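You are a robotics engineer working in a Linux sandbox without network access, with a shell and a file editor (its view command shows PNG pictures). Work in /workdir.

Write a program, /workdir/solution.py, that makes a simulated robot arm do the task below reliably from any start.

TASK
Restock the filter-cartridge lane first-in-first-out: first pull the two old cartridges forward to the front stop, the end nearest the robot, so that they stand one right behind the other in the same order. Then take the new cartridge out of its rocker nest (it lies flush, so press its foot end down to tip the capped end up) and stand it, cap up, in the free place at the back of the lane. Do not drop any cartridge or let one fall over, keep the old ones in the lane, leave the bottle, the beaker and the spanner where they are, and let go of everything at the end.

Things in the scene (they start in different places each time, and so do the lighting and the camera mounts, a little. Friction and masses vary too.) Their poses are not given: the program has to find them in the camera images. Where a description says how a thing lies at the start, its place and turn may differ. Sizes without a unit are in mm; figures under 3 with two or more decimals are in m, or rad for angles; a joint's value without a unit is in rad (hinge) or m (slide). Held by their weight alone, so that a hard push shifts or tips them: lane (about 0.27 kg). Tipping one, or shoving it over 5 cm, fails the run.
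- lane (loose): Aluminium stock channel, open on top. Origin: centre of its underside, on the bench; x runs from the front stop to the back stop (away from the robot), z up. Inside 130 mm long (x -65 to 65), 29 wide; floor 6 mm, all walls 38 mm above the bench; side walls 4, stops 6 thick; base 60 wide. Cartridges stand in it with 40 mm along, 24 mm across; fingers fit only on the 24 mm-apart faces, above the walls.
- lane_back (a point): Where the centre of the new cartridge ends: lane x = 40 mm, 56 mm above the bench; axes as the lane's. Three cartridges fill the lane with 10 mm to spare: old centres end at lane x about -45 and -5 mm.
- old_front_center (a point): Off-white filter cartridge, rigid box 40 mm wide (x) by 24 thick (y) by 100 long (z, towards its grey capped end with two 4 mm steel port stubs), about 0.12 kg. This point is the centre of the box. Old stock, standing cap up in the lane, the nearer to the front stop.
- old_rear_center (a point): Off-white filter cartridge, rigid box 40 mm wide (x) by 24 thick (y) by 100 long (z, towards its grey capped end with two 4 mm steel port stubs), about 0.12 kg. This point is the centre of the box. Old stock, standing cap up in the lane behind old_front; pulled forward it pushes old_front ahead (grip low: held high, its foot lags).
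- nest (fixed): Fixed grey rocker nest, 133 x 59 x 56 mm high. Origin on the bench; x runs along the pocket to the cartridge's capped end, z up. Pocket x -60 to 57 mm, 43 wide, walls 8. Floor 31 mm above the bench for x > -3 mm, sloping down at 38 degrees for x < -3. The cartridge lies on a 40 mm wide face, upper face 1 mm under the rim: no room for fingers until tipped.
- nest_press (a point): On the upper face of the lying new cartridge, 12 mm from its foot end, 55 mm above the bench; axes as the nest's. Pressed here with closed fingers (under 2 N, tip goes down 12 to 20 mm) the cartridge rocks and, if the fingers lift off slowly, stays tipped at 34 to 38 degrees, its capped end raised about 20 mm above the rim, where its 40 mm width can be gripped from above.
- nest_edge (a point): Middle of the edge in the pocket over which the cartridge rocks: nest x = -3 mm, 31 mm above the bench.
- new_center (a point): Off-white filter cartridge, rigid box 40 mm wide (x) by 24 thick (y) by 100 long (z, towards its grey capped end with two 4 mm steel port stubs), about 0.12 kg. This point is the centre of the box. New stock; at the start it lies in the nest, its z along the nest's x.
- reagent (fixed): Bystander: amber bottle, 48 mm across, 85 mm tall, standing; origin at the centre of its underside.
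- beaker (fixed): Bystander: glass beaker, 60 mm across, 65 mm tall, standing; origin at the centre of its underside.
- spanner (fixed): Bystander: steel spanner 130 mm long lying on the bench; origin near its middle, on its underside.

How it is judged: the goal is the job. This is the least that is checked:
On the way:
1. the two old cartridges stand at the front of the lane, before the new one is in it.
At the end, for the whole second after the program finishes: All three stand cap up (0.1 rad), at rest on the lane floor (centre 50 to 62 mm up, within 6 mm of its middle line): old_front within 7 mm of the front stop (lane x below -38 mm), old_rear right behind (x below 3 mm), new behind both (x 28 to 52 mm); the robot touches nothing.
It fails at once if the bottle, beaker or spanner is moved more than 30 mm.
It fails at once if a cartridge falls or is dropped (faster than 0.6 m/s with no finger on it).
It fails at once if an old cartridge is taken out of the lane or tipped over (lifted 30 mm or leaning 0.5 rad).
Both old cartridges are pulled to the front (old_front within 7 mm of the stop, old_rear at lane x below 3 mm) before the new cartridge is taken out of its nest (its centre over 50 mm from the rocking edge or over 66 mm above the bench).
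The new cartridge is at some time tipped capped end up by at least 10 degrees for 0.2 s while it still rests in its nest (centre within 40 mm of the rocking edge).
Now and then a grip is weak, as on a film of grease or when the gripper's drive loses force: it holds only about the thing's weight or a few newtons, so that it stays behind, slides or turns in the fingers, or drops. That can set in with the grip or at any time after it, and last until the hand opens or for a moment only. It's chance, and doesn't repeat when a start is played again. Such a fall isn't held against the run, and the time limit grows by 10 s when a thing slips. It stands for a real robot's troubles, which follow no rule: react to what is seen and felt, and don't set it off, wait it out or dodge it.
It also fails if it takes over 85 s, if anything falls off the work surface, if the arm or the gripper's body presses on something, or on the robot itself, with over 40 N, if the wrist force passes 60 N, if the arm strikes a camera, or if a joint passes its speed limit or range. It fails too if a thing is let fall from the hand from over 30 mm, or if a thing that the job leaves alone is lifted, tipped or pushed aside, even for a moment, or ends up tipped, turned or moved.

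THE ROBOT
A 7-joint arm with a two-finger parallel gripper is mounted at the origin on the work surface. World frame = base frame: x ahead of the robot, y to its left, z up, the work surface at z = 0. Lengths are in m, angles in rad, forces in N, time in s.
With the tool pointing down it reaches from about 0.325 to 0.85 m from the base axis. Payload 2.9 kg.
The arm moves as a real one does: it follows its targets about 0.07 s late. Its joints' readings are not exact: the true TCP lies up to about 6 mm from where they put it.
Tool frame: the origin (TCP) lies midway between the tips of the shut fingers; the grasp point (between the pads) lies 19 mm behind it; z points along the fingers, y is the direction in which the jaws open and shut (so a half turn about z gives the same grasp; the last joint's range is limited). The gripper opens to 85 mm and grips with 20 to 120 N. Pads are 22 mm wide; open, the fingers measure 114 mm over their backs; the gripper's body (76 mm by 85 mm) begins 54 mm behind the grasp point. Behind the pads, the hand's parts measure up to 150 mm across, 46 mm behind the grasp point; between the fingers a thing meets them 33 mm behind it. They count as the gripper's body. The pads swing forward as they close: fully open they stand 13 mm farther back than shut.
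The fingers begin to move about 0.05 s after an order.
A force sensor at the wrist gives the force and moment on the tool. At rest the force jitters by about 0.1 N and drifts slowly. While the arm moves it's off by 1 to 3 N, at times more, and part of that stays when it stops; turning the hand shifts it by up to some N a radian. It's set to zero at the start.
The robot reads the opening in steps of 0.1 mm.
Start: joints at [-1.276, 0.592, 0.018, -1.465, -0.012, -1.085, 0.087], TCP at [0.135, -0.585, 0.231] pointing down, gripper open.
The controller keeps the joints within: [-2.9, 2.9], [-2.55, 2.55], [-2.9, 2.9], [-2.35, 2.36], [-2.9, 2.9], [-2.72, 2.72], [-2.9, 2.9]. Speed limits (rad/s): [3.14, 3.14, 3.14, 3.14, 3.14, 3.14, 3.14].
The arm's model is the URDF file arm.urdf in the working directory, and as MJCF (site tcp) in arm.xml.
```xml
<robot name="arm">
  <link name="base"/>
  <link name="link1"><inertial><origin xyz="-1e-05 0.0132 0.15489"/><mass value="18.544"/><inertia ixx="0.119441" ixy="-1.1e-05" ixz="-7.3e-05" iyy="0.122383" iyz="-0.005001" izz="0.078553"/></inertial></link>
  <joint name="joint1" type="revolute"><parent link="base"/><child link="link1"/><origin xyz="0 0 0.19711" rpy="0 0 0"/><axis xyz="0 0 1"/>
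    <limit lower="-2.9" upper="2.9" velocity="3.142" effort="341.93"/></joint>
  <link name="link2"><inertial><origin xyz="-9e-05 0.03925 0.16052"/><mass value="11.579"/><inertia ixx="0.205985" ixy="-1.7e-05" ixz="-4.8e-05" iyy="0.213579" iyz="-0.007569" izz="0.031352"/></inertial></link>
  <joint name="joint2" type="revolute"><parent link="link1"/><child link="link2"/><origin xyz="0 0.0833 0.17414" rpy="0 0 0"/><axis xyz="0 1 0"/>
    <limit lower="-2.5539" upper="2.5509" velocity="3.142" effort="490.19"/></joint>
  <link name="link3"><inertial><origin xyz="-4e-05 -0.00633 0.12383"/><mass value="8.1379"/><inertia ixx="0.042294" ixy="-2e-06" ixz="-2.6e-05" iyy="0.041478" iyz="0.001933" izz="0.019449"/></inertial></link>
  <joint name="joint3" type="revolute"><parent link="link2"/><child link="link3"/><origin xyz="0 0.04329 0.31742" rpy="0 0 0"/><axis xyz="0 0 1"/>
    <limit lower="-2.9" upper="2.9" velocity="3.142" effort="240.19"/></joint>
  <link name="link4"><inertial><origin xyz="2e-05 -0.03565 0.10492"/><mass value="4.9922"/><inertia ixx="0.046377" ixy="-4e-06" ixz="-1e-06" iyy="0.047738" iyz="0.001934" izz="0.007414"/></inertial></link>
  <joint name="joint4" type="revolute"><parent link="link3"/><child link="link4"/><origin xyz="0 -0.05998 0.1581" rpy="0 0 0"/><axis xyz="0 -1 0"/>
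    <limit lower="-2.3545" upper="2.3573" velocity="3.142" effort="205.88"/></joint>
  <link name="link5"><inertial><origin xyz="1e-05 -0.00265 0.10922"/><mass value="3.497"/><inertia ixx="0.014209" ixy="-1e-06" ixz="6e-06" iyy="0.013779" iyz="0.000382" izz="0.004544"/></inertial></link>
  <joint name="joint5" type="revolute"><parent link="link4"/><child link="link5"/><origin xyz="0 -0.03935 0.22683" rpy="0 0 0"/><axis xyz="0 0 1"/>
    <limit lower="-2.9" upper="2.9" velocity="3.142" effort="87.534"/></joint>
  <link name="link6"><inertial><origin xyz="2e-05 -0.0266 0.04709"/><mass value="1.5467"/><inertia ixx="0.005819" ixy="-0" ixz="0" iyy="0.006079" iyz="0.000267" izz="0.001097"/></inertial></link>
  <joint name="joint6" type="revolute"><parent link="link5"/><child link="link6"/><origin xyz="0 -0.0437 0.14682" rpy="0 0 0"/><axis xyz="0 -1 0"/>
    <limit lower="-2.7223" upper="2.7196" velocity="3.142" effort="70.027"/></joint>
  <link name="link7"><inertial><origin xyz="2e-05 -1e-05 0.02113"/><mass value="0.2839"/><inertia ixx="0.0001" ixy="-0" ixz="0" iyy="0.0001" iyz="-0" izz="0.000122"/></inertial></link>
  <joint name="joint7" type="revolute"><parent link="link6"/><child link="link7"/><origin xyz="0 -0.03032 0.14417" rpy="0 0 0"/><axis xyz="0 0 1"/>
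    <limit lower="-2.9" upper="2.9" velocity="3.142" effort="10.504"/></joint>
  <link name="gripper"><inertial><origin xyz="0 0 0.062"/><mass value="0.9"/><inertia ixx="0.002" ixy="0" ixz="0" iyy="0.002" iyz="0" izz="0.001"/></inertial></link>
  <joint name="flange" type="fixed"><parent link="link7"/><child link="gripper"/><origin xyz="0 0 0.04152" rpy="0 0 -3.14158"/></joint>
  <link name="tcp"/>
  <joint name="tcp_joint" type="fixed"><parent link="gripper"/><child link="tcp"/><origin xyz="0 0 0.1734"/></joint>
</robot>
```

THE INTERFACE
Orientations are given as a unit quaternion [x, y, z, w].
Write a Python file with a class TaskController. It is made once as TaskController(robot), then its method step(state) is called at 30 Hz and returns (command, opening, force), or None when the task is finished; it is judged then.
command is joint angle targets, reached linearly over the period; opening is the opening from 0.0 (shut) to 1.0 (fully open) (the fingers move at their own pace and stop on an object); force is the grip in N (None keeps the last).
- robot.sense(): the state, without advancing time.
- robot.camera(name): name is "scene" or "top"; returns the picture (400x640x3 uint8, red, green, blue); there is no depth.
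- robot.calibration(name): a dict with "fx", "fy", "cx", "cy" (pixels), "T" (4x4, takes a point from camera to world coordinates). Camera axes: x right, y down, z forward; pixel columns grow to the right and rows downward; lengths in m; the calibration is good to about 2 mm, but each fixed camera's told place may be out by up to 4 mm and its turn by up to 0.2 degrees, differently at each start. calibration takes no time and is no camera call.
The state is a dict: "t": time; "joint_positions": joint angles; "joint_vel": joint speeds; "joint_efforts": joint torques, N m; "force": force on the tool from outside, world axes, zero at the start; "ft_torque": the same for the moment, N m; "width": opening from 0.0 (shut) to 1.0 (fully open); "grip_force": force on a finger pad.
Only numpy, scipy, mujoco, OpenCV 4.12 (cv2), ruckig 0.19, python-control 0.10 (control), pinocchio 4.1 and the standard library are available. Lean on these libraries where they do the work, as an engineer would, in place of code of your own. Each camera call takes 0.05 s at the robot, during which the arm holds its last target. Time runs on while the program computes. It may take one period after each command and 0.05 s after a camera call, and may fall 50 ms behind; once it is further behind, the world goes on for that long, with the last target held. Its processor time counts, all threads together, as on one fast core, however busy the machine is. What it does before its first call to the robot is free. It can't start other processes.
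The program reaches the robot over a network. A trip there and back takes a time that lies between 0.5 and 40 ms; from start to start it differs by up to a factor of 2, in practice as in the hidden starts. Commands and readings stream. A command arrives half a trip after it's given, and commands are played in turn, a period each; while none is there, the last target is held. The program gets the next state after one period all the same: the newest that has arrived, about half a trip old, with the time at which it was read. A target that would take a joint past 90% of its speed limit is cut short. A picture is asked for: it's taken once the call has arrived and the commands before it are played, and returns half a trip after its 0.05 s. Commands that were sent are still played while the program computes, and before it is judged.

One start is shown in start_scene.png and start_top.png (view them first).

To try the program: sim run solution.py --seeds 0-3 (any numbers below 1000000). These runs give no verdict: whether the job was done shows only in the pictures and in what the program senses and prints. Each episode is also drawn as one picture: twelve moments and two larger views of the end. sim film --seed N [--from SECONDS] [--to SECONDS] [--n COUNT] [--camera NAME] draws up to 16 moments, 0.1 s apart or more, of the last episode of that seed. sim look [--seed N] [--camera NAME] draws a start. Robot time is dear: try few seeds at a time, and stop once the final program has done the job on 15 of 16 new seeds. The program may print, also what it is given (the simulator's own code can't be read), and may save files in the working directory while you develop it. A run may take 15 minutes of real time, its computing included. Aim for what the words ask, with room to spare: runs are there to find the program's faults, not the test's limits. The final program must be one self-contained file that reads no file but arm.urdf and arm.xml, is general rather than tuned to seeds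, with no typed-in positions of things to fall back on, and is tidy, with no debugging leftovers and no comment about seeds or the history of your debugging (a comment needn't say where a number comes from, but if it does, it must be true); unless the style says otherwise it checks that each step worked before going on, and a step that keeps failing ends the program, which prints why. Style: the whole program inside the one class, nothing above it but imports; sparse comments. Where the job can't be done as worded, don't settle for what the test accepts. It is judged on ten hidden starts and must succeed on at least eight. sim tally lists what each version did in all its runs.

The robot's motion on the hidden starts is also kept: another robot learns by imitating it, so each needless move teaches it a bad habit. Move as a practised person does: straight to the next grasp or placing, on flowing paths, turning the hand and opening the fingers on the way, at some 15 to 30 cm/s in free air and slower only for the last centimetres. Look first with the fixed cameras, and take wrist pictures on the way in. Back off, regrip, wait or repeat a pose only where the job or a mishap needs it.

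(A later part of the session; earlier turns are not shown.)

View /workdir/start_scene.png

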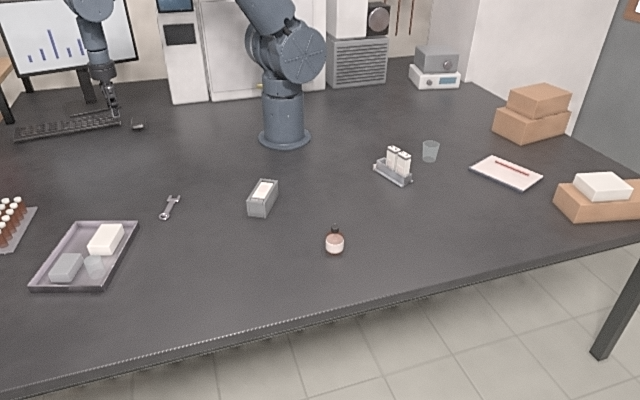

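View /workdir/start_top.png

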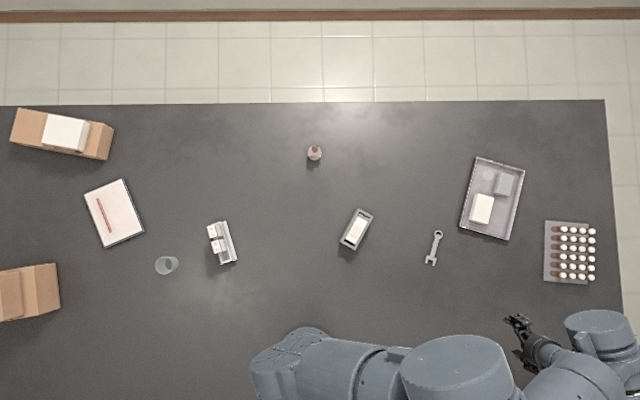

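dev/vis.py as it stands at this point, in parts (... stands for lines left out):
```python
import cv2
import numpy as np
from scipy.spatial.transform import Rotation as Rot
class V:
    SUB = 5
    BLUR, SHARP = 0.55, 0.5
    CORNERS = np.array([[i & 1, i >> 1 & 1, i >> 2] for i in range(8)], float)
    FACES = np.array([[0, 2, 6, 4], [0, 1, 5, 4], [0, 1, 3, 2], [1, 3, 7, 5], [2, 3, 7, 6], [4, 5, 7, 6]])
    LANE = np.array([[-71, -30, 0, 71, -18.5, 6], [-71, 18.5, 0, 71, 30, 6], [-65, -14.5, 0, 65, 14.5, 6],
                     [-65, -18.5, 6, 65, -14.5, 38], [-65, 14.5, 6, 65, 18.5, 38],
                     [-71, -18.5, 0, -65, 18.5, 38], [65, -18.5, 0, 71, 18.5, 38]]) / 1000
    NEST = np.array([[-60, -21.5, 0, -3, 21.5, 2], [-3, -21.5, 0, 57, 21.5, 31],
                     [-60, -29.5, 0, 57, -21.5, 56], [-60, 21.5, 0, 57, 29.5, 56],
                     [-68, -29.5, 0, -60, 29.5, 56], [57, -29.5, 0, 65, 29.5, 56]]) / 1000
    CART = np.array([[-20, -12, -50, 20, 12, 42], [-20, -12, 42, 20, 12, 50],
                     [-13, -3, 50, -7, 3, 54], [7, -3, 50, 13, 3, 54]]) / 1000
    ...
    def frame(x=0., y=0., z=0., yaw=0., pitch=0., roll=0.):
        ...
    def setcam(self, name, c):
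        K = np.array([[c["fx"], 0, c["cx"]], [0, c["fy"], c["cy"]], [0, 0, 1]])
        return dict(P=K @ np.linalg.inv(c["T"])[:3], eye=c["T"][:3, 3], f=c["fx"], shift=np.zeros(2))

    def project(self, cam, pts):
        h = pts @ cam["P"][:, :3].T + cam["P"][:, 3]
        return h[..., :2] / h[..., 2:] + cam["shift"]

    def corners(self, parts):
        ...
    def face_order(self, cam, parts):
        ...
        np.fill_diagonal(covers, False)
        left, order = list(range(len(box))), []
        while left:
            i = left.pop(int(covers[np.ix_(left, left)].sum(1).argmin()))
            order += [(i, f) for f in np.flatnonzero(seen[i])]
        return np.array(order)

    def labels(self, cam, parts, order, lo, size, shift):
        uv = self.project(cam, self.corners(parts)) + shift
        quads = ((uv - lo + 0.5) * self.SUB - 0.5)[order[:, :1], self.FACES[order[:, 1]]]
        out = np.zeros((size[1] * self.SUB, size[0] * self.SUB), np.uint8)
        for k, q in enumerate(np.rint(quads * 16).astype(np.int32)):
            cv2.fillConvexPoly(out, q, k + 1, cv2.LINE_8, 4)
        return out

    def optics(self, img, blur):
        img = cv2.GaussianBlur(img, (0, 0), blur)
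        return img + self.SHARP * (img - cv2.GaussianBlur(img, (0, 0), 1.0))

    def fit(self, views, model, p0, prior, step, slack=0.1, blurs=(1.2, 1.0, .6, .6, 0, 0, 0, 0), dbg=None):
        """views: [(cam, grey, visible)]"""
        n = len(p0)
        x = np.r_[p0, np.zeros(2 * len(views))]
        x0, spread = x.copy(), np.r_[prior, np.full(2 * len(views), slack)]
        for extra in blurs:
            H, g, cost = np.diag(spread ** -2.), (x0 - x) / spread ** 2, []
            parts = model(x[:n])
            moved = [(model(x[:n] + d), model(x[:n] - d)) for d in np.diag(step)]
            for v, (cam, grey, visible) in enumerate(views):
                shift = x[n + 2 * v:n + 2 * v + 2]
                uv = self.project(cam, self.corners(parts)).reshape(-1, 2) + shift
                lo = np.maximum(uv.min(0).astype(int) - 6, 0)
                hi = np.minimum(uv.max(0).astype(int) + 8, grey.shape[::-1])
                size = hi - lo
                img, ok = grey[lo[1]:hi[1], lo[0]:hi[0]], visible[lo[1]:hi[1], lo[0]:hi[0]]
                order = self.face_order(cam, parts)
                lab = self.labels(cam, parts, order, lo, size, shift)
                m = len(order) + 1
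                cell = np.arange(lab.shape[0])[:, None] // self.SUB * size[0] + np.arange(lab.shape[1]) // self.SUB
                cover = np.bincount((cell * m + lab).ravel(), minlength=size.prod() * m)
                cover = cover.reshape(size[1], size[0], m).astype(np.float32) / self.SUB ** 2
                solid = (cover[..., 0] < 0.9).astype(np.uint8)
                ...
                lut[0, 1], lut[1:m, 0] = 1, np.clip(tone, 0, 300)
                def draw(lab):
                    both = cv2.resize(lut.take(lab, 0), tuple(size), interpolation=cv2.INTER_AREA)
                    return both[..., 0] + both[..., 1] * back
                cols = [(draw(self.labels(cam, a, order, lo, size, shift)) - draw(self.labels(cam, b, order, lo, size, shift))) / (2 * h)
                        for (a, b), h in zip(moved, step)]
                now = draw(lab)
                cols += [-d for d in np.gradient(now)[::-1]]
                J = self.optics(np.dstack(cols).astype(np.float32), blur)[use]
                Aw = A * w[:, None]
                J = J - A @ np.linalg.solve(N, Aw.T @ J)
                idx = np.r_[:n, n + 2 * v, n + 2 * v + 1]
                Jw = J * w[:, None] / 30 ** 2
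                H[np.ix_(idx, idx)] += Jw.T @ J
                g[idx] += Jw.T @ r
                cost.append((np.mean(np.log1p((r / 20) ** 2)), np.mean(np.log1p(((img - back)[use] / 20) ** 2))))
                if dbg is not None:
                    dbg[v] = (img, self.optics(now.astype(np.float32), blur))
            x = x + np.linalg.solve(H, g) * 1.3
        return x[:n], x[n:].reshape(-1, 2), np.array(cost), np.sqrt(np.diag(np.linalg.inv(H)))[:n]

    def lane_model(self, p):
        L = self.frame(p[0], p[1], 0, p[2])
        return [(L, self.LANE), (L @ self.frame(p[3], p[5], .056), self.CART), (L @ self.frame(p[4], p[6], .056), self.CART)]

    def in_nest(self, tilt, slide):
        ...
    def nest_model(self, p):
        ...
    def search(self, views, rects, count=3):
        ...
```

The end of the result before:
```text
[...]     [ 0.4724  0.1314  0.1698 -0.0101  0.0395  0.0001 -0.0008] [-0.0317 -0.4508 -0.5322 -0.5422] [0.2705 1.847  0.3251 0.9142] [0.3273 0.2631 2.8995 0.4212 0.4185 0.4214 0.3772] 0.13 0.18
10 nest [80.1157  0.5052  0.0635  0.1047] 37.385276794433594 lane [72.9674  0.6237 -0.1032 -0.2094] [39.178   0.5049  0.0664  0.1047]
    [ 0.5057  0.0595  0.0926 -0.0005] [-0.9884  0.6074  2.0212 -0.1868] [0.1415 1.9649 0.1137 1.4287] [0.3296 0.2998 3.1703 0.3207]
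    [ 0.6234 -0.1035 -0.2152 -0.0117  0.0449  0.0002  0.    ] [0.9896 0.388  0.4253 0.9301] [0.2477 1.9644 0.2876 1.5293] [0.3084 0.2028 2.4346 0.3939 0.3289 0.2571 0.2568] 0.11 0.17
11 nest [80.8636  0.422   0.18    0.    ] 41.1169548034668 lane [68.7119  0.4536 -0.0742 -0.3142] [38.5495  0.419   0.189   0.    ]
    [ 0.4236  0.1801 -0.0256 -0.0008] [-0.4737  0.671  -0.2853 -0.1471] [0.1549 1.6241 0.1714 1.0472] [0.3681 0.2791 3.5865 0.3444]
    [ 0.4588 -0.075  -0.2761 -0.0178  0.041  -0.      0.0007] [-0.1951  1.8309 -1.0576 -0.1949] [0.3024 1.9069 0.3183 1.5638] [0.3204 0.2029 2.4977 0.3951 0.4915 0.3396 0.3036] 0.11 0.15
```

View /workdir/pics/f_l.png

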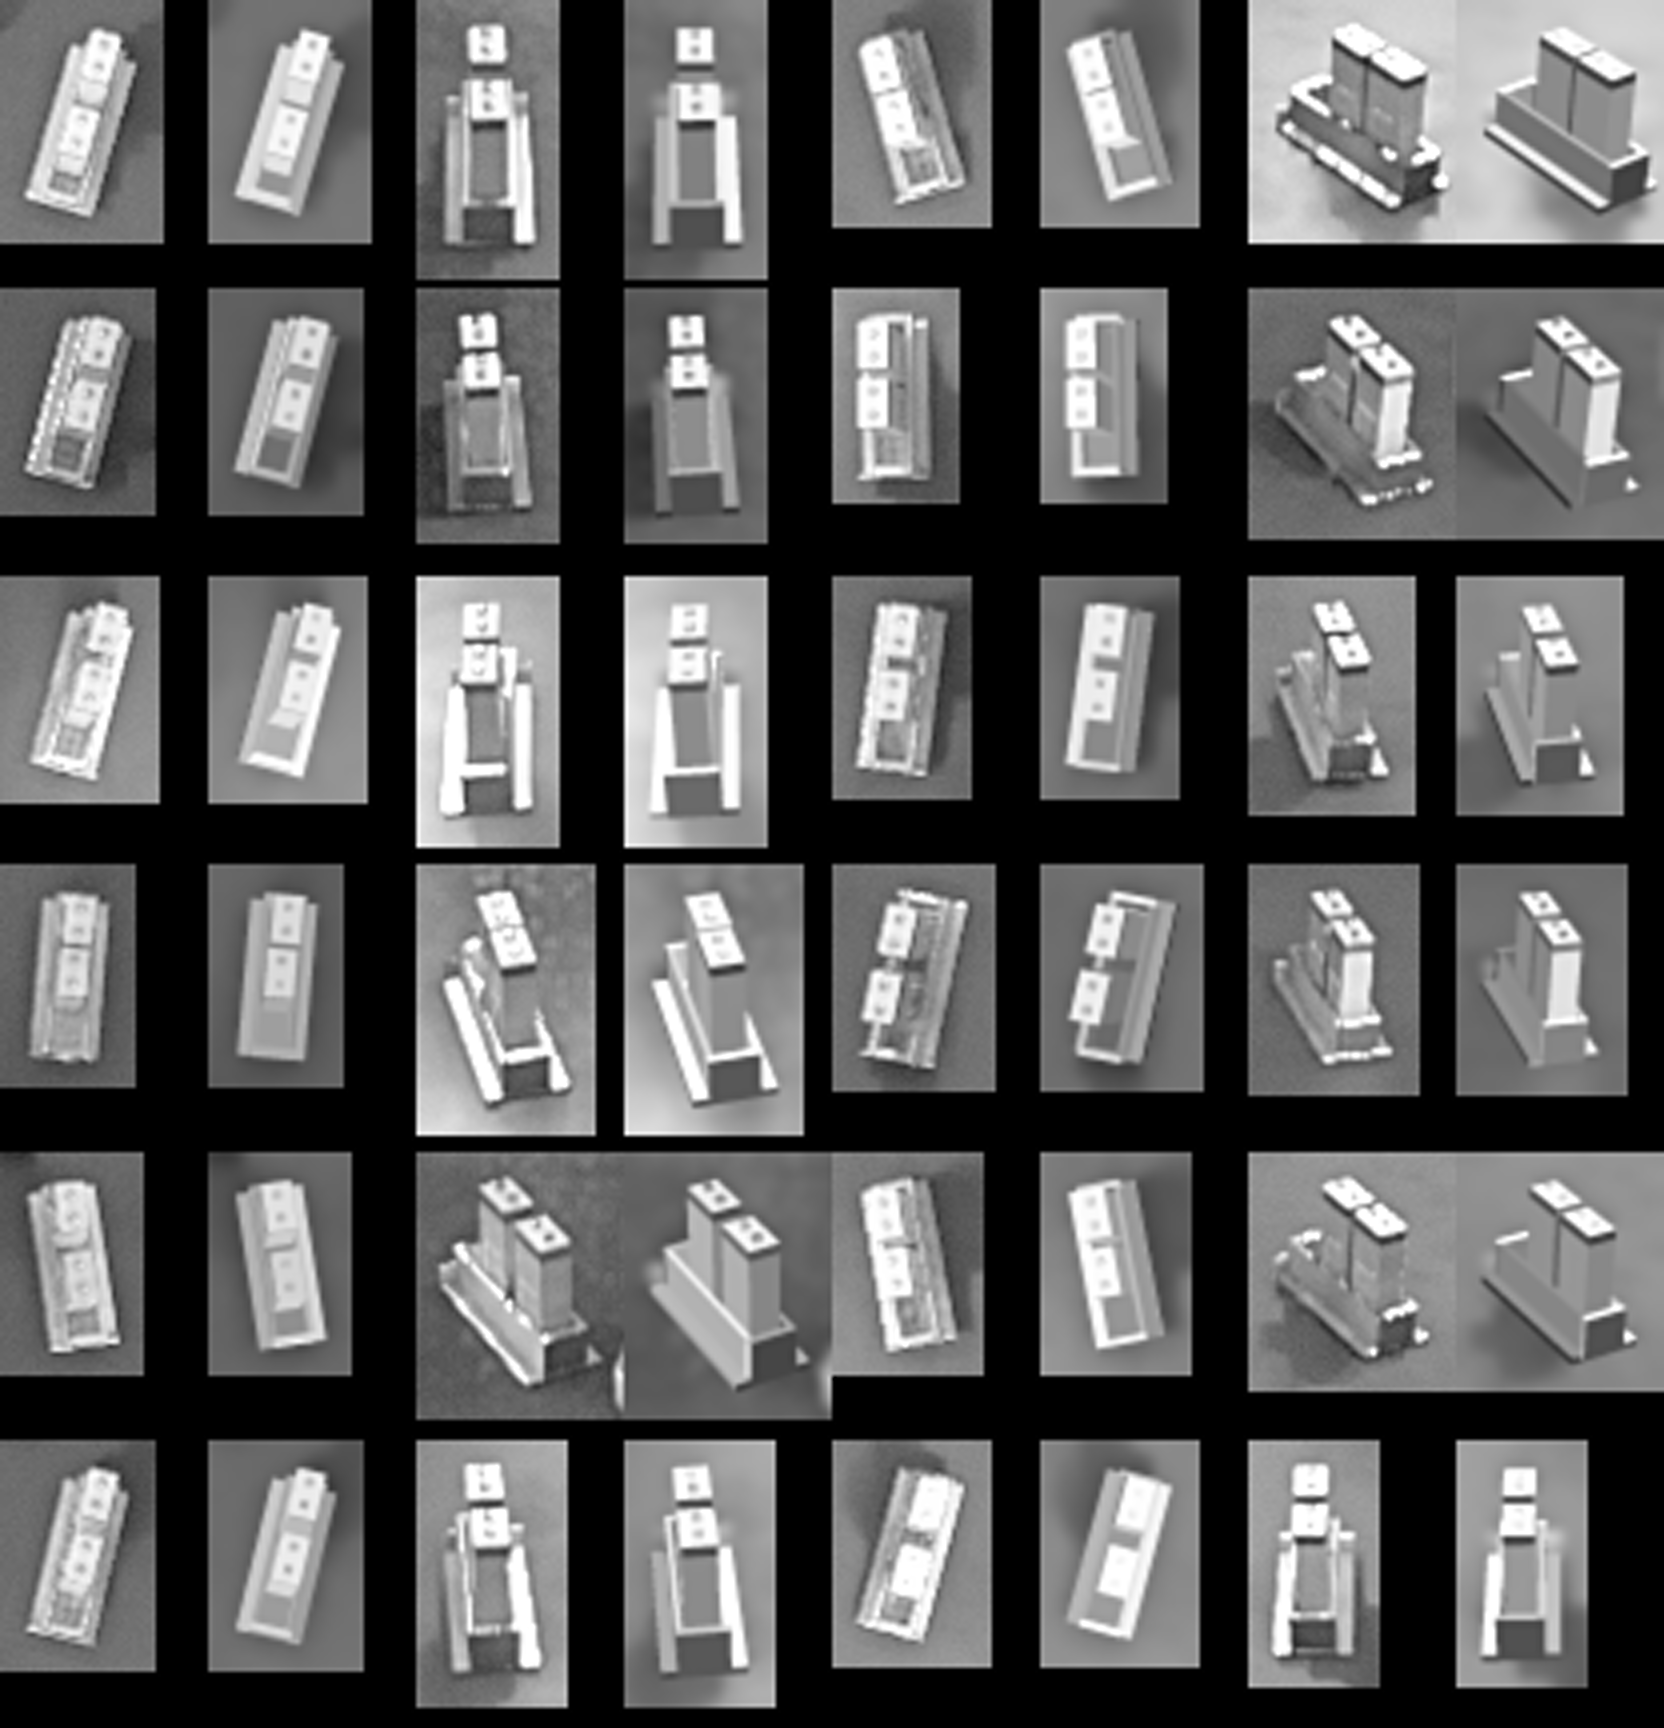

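```bash
cd /workdir; python - <<'E'
import re
s=open('dev/vis.py').read()
s=s.replace('class V:','import mujoco\nfrom scipy.ndimage import gaussian_filter1d\n\n\nclass V:')
s=s.replace(', shift=np.zeros(2))',', offset=np.zeros(3))')
s=s.replace('h = pts @ cam["P"]','h = (pts + cam["offset"]) @ cam["P"]').replace(' + cam["shift"]','')
s=s.replace('lo, size, shift)','lo, size)').replace('self.corners(parts)) + shift','self.corners(parts))').replace('.reshape(-1, 2) + shift','.reshape(-1, 2)')
s=s.replace('''        n = len(p0)
        x = np.r_[p0, np.zeros(2 * len(views))]
        x0, spread = x.copy(), np.r_[prior, np.full(2 * len(views), slack)]
''','''        x0, spread = np.array(p0, float), np.array(prior)
        x = x0.copy()
''').replace('slack=0.1, ','')
s=s.replace('''            parts = model(x[:n])
            moved = [(model(x[:n] + d), model(x[:n] - d)) for d in np.diag(step)]
''','').replace('''                shift = x[n + 2 * v:n + 2 * v + 2]
''','''                parts = model(x, v)
                moved = [(model(x + d, v), model(x - d, v)) for d in np.diag(step)]
''').replace('''                cols += [-d for d in np.gradient(now)[::-1]]
''','').replace('''                idx = np.r_[:n, n + 2 * v, n + 2 * v + 1]
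''','').replace('H[np.ix_(idx, idx)] +=','H +=').replace('g[idx] +=','g +=')
s=s.replace('return x[:n], x[n:].reshape(-1, 2), np.array(cost), np.sqrt(np.diag(np.linalg.inv(H)))[:n]','return x, np.array(cost), np.sqrt(np.diag(np.linalg.inv(H)))')
open('dev/vis2.py','w').write(s)
p=s+'''

import pickle, time
class TaskController(V):
    DT=1/30
    def __init__(self, robot):
        cv2.setNumThreads(1); np.set_printoptions(precision=4,suppress=True,linewidth=160)
        self.robot=robot
        self.m=mujoco.MjModel.from_xml_path("arm.xml"); self.d=mujoco.MjData(self.m)
        self.log=dict(s=[],pics=[],marks=[])
        self.opening,self.force=1.0,40.
        self.job=self.run()
    def step(self,state):
        self.s=state
        try: next(self.job)
        except StopIteration:
            self.log["cams"]=self.cams
            pickle.dump(self.log,open("data/p_%s.pkl"%self.tag,"wb")); return None
        self.log["s"].append((state,self.q.copy(),self.opening))
        return self.q.copy(),self.opening,self.force
    def mark(self,n): self.log["marks"].append((n,self.s["t"]))
    def snap(self,n):
        ims=[self.robot.camera(c) for c in ("top","scene")]
        self.log["pics"].append((n,ims,self.robot.sense()))
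        return [(c,cv2.cvtColor(i,cv2.COLOR_RGB2GRAY).astype(np.float32),np.ones((400,640),bool)) for c,i in zip(self.cams,ims)]
    def fk(self,q):
        self.d.qpos[:]=q; mujoco.mj_kinematics(self.m,self.d)
        T=np.eye(4);T[:3,:3]=self.d.site_xmat[0].reshape(3,3);T[:3,3]=self.d.site_xpos[0];return T
    def ik(self,T,q):
        J=np.zeros((6,7))
        for i in range(3):
            N=self.fk(q); mujoco.mj_comPos(self.m,self.d); mujoco.mj_jacSite(self.m,self.d,J[:3],J[3:],0)
            e=np.r_[T[:3,3]-N[:3,3],cv2.Rodrigues(T[:3,:3]@N[:3,:3].T)[0].ravel()]
            W=np.array([1,1,.15,1,1,1,2.])
            P=(W[:,None]*J.T)@np.linalg.inv((J*W)@J.T+1e-5*np.eye(6))
            q=q+P@e
        return q
    def aim(self,T):
        self.T=T; self.q=self.ik(T,self.q)
    def path(self,legs,ref):
        start=self.T@ref; R0=Rot.from_matrix(start[:3,:3])
        K=np.array([np.r_[T[:3,3],.2*(Rot.from_matrix(T[:3,:3])*R0.inv()).as_rotvec()] for T in [start]+[l[0] for l in legs]])
        L=np.maximum(np.linalg.norm(np.diff(K,axis=0),axis=1),1e-5); S=np.r_[0,np.cumsum(L)]
        s=np.linspace(0,S[-1],int(S[-1]/.0005)+5)
        leg=np.clip(np.searchsorted(S,s)-1,0,len(L)-1)
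        P=np.array([np.interp(s,S,k) for k in K.T]).T
        for i in range(1,len(L)):
            r=min(legs[i-1][2],L[i-1]*(.5 if i>1 and legs[i-2][2] else 1),L[i]*(.5 if legs[i][2] else 1))
            if r>0:
                m=np.abs(s-S[i])<r
                bend=(K[i+1]-K[i])/L[i]-(K[i]-K[i-1])/L[i-1]
                P[m]+=np.outer((r-np.abs(s[m]-S[i]))**2/(4*r),bend)
        ds=np.maximum(np.linalg.norm(np.diff(P,axis=0),axis=1),1e-9)
        tang=np.diff(P,axis=0)/ds[:,None]
        curve=np.r_[0,np.linalg.norm(np.diff(tang,axis=0),axis=1)/ds[1:],0]
        a=0.9
        v2=np.minimum(np.array([l[1] for l in legs])[leg]**2,1.5/(curve+1e-6)); v2[0]=v2[-1]=0
        arc=2*a*np.r_[0,np.cumsum(ds)]
        v2=np.minimum(np.minimum.accumulate(v2-arc)+arc,np.minimum.accumulate((v2+arc)[::-1])[::-1]-arc)
        v=np.sqrt(np.maximum(v2,0)); t=np.r_[0,np.cumsum(2*ds/(v[1:]+v[:-1]+1e-9))]
        ticks=np.arange(-1,t[-1]/self.DT+3)*self.DT
        X=gaussian_filter1d(np.array([np.interp(ticks,t,p) for p in P.T]).T,1.2,axis=0,mode="nearest",radius=2); X[-1]=K[-1]
        out=np.tile(np.eye(4),(len(X),1,1)); out[:,:3,3]=X[:,:3]; out[:,:3,:3]=(Rot.from_rotvec(X[:,3:]/.2)*R0).as_matrix()
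        return out@np.linalg.inv(ref),leg[np.minimum(np.searchsorted(t,ticks),len(t)-1)]
    def move(self,legs,ref=np.eye(4),guard=None,opens={}):
        base=None;n=0
        for T,k in zip(*self.path(legs,ref)):
            if k in opens: self.opening=opens[k]/.085
            if guard and k==len(legs)-1:
                n+=1
                if n<8: base=self.s["force"].copy()
                elif self.s["force"][2]-base[2]>guard:
                    self.mark("contact"); print("contact",self.fk(self.s["joint_positions"])[:3,3],T[:3,3])
                    T=T.copy();T[2,3]+=0.0015; self.aim(T); yield; return True
            self.aim(T); yield
    def wait(self,t):
        for _ in range(round(t*30)): yield
    def grip(self,w,force):
        self.force=force; self.mark("close")
        while self.opening>(w-.012)/.085:
            self.opening-=.06/.085/30; yield
        self.opening=0.
        yield from self.wait(.5)
        print("grip",self.s["width"]*85,self.s["grip_force"],self.s["force"])
    def run(self):
        F=self.frame
        self.q=self.s["joint_positions"].copy(); self.T=self.fk(self.q); print(self.T)
        cal=[self.robot.calibration(n) for n in("top","scene")]
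        self.cams=[self.setcam(0,c) for c in cal]; self.tag="%05d"%(cal[0]["T"][0,3]*1e5); print(self.tag)
        views=self.snap("start")
        a=self.search(views,[(.056,-.068,.065,.0295,1),(.056,-.05,.042,.02,1)])[0,1:]
        b=[q[1:] for q in self.search(views,[(.006,-.071,.071,.03,.7),(.038,-.071,.071,.0185,.5),(.106,-.025,.055,.012,0)]) if np.hypot(*(q[1:3]-a[:2]))>.1][0]
        n,c,_=self.fit(views,lambda p,v:self.nest_model(np.r_[p[2*v:2*v+2],p[4:]]),np.r_[a[:2],a,0],[.02]*4+[.2,.003],[.001]*4+[.02,.001])
        l,c,_=self.fit(views,lambda p,v:self.lane_model(np.r_[p[2*v:2*v+2],p[4:]]),np.r_[b[:2],b,-.012,.04,0,0],[.02]*4+[.2,.02,.02,.002,.002],[.001]*4+[.02]+[.001]*4)
        print("nest",n,"lane",l,"diff",1e3*(n[2:4]-n[:2]),1e3*(l[2:4]-l[:2]),self.robot.sense()["t"])
        self.log["fit"]=n,l
        N=F(*(.6*n[:2]+.4*n[2:4]),0,n[4]); L=F(*(.6*l[:2]+.4*l[2:4]),0,l[4]); self.log["NL"]=N,L
        D=F(pitch=np.pi)
        if (self.T[:3,1]@[np.sin(1.276),np.cos(1.276),0])<0: D=D@F(yaw=np.pi)
        at=lambda B,x,y,z:B@F(x,y,z)@D
        xr=l[6]
        via=F(.40,-.33,.2,-.6)@D
        yield from self.move([(via,.3,.2),(at(L,xr,l[8],.15),.3,.04),(at(L,xr,l[8],.068),.12,0)],opens={1:.056})
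        yield from self.wait(.2); self.snap("pre_old")
        yield from self.grip(.024,50); self.snap("grip_old"); self.mark("pull")
        yield from self.move([(at(L,xr-.008,l[8],.069),.06,.003),(at(L,.002,0,.069),.06,0),(at(L,-.006,0,.069),.02,0),])
        yield from self.wait(.2); self.snap("pulled"); self.opening=.05/.085; self.mark("open")
        yield from self.wait(.3); self.snap("released")
        yield from self.move([(at(L,-.006,0,.145),.2,.03),(at(N,-.038,0,.135),.3,.05),(at(N,-.038,0,.064),.15,0),(at(N,-.041,0,.034),.02,0)],guard=2,opens={1:0})
        yield from self.wait(.2); self.snap("pressed"); self.mark("liftoff")
        yield from self.move([(self.T@F(0,0,-.008),.02,0),(at(N,-.04,0,.064),.1,0),(at(N,-.038,0,.085),.1,.01),(at(N,-.01,0,.085),.08,.01),(at(N,.018,0,.075),.1,.01),(at(N,.018,0,.061),.04,0)],opens={2:.06})
        yield from self.wait(.2); self.snap("pre_new")
        yield from self.grip(.04,50); self.snap("grip_new"); self.mark("lift")
        C=N@self.in_nest(np.radians(37),-.002); ref=np.linalg.inv(self.T)@C
        side=np.sign((np.linalg.inv(L)@N)[1,3])
        S=L@F(.02,side*.105,.05,np.pi if side>0 else 0)
        if ((S@np.linalg.inv(ref))[:3,2]@L[:3,1])*side>0: S=S@F(yaw=np.pi)
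        up=lambda T,z,x=0:F(*(N[:2,0]*x),z)@T
        mid=S.copy();mid[:3,3]=(S[:3,3]+C[:3,3])/2;mid[2,3]=.125
        mid[:3,:3]=(Rot.from_rotvec(.6*Rot.from_matrix(S[:3,:3]@C[:3,:3].T).as_rotvec())).as_matrix()@C[:3,:3]
        yield from self.move([(up(C,.075,.02),.12,.015),(mid,.28,.08),(up(S,.05),.28,.03),(up(S,.012),.12,0),(up(S,-.012),.015,0)],ref,guard=3)
        yield from self.wait(.2); self.snap("stood"); print(self.q)
        here=self.T@ref; self.opening=1.; self.mark("open")
        yield from self.wait(.5); self.snap("stood_open")
        G=F(*here[:2,3],.066,l[4])@D
        yield from self.move([(G@F(0,0,-.019),.28,0)],F(0,0,-.019))
        yield from self.wait(.2); self.snap("pre_re")
        yield from self.grip(.024,50); self.snap("regrip"); self.mark("carry")
        yield from self.move([(up(G,.06),.2,.04),(at(L,.042,0,.126),.2,.008),(at(L,.041,0,.115),.1,0),(at(L,.041,0,.115),.1,0)][:3])
        yield from self.wait(.2); self.snap("hover")
        hit=yield from self.move([(at(L,.041,0,.062),.02,0)],guard=3)
        yield from self.wait(.2); self.snap("placed")
        if self.T[2,3]>.085: return
        self.opening=.05/.085
        yield from self.wait(.3)
        yield from self.move([(up(self.T,.08),.2,0)]); yield from self.wait(.2); self.snap("end")
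'''
open('dev/proto.py','w').write(p)
E
sim run dev/proto.py --seeds 0-1; ls pics
```

```text
seed 0: ran (30.37 s, 0.31 s of it while the program computed)
  peaks (forces smoothed over 0.04 s; joint_speed as a share of its limit): {'wrist_N': 20.88, 'joint_speed': 0.69}
  printed:
    [[ 0.2266 -0.974  -0.0011  0.1364]
     [-0.9739 -0.2266  0.0099 -0.5831]
     [-0.0099 -0.0012 -1.      0.2251]
     [ 0.      0.      0.      1.    ]]
    44207
    nest [ 0.5861  0.1531  0.5778  0.1575  0.1754 -0.0014] lane [ 0.6618 -0.0784  0.6501 -0.0766 -0.2952 -0.0218  0.0443 -0.0001  0.0003] diff [-8.314   4.3633] [-11.6925   1.753 ] 0.4417
    grip 23.290398126463696 48.98258149623871 [-1.3141 -1.2956 -1.5815]
    contact [0.543  0.148  0.0394] [0.5427 0.1478 0.037 ]
    grip 38.170374707259946 50.315566062927246 [-0.2603 -6.5331  2.381 ]
    contact [0.705  0.0169 0.0952] [0.7066 0.0163 0.089 ]
    [ 0.3738  1.4982  0.0708 -0.4453 -0.76   -1.8357  2.3125]
    grip 23.419789227166277 48.82961964824062 [-2.1242 -2.7153  2.6244]
    contact [ 0.6966 -0.0896  0.072 ] [ 0.6963 -0.0896  0.0695]
seed 1: ran (27.81 s, 0.42 s of it while the program computed)
  peaks (forces smoothed over 0.04 s; joint_speed as a share of its limit): {'wrist_N': 25.04, 'joint_speed': 0.81}
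  printed:
    [[ 0.2267 -0.974  -0.0011  0.1364]
     [-0.9739 -0.2267  0.0099 -0.5831]
     [-0.0099 -0.0012 -1.      0.2251]
     [ 0.      0.      0.      1.    ]]
    42704
    nest [ 0.5863 -0.0515  0.5943 -0.0589  0.1524 -0.0016] lane [ 0.5285  0.1613  0.5369  0.1537  0.2701 -0.009   0.0358 -0.0004 -0.0016] diff [ 8.0258 -7.3899] [ 8.3909 -7.6256] 0.5167
    grip 23.290398126463696 49.07953083515167 [-0.4838  0.7234 -1.1418]
    contact [ 0.5495 -0.0612  0.0386] [ 0.5492 -0.0607  0.036 ]
    grip 38.170374707259946 50.07520616054535 [ 0.0755 -4.606   3.1929]
    contact [0.5789 0.0632 0.0885] [0.579  0.0631 0.0858]
    [-0.4424  1.0501  0.3234 -1.2473  0.521  -1.3911 -2.284 ]
    grip 23.16100702576112 49.06965494155884 [ 0.1009  0.9893 -1.2462]
    contact [0.5714 0.1695 0.1034] [0.5714 0.1692 0.1008]
seed 0 drawn, picture: /workdir/pics/film_16_0.png
seed 1 drawn, picture: /workdir/pics/film_16_1.png
2 run
all_scene.png
all_top.png
f_l.png
f_n.png
film_16_0.png
film_16_1.png
z_lane.png
z_nest.png
```

View /workdir/pics/film_16_0.png

```bash
cd /workdir; python -c "import matplotlib" ; cat > dev/show.py <<'E'
import sys,pickle;sys.path.insert(0,'dev')
from proto import *
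v=TaskController(None)
for tag in sys.argv[1:]:
    g=pickle.load(open(f"data/p_{tag}.pkl","rb"));t=[]
    for n,ims,s in g["pics"][1:]:
        p=v.fk(s["joint_positions"])[:3,3]
        u,w=v.project(g["cams"][1],p).round().astype(int)
        im=cv2.resize(ims[1][w-45:w+45,u-36:u+36,::-1],None,fx=5,fy=5,interpolation=cv2.INTER_CUBIC).copy()
        cv2.putText(im,n,(5,20),0,.7,(0,255,255),2);t.append(im)
    while len(t)%5:t.append(t[0]*0)
    cv2.imwrite(f"pics/s_{tag}.png",np.vstack([np.hstack(t[i:i+5]) for i in range(0,len(t),5)]))
    t=[]
    for n,ims,s in g["pics"][1:]:
        p=v.fk(s["joint_positions"])[:3,3]
        u,w=v.project(g["cams"][0],p).round().astype(int)
        im=cv2.resize(ims[0][w-60:w+60,u-60:u+60,::-1],None,fx=2,fy=2,interpolation=cv2.INTER_CUBIC).copy()
        cv2.putText(im,n,(5,20),0,.7,(0,255,255),2);t.append(im)
    while len(t)%5:t.append(t[0]*0)
    cv2.imwrite(f"pics/t_{tag}.png",np.vstack([np.hstack(t[i:i+5]) for i in range(0,len(t),5)]))
E
python dev/show.py 44207 42704
```

View /workdir/pics/s_44207.png

View /workdir/pics/s_42704.png

View /workdir/pics/t_42704.png

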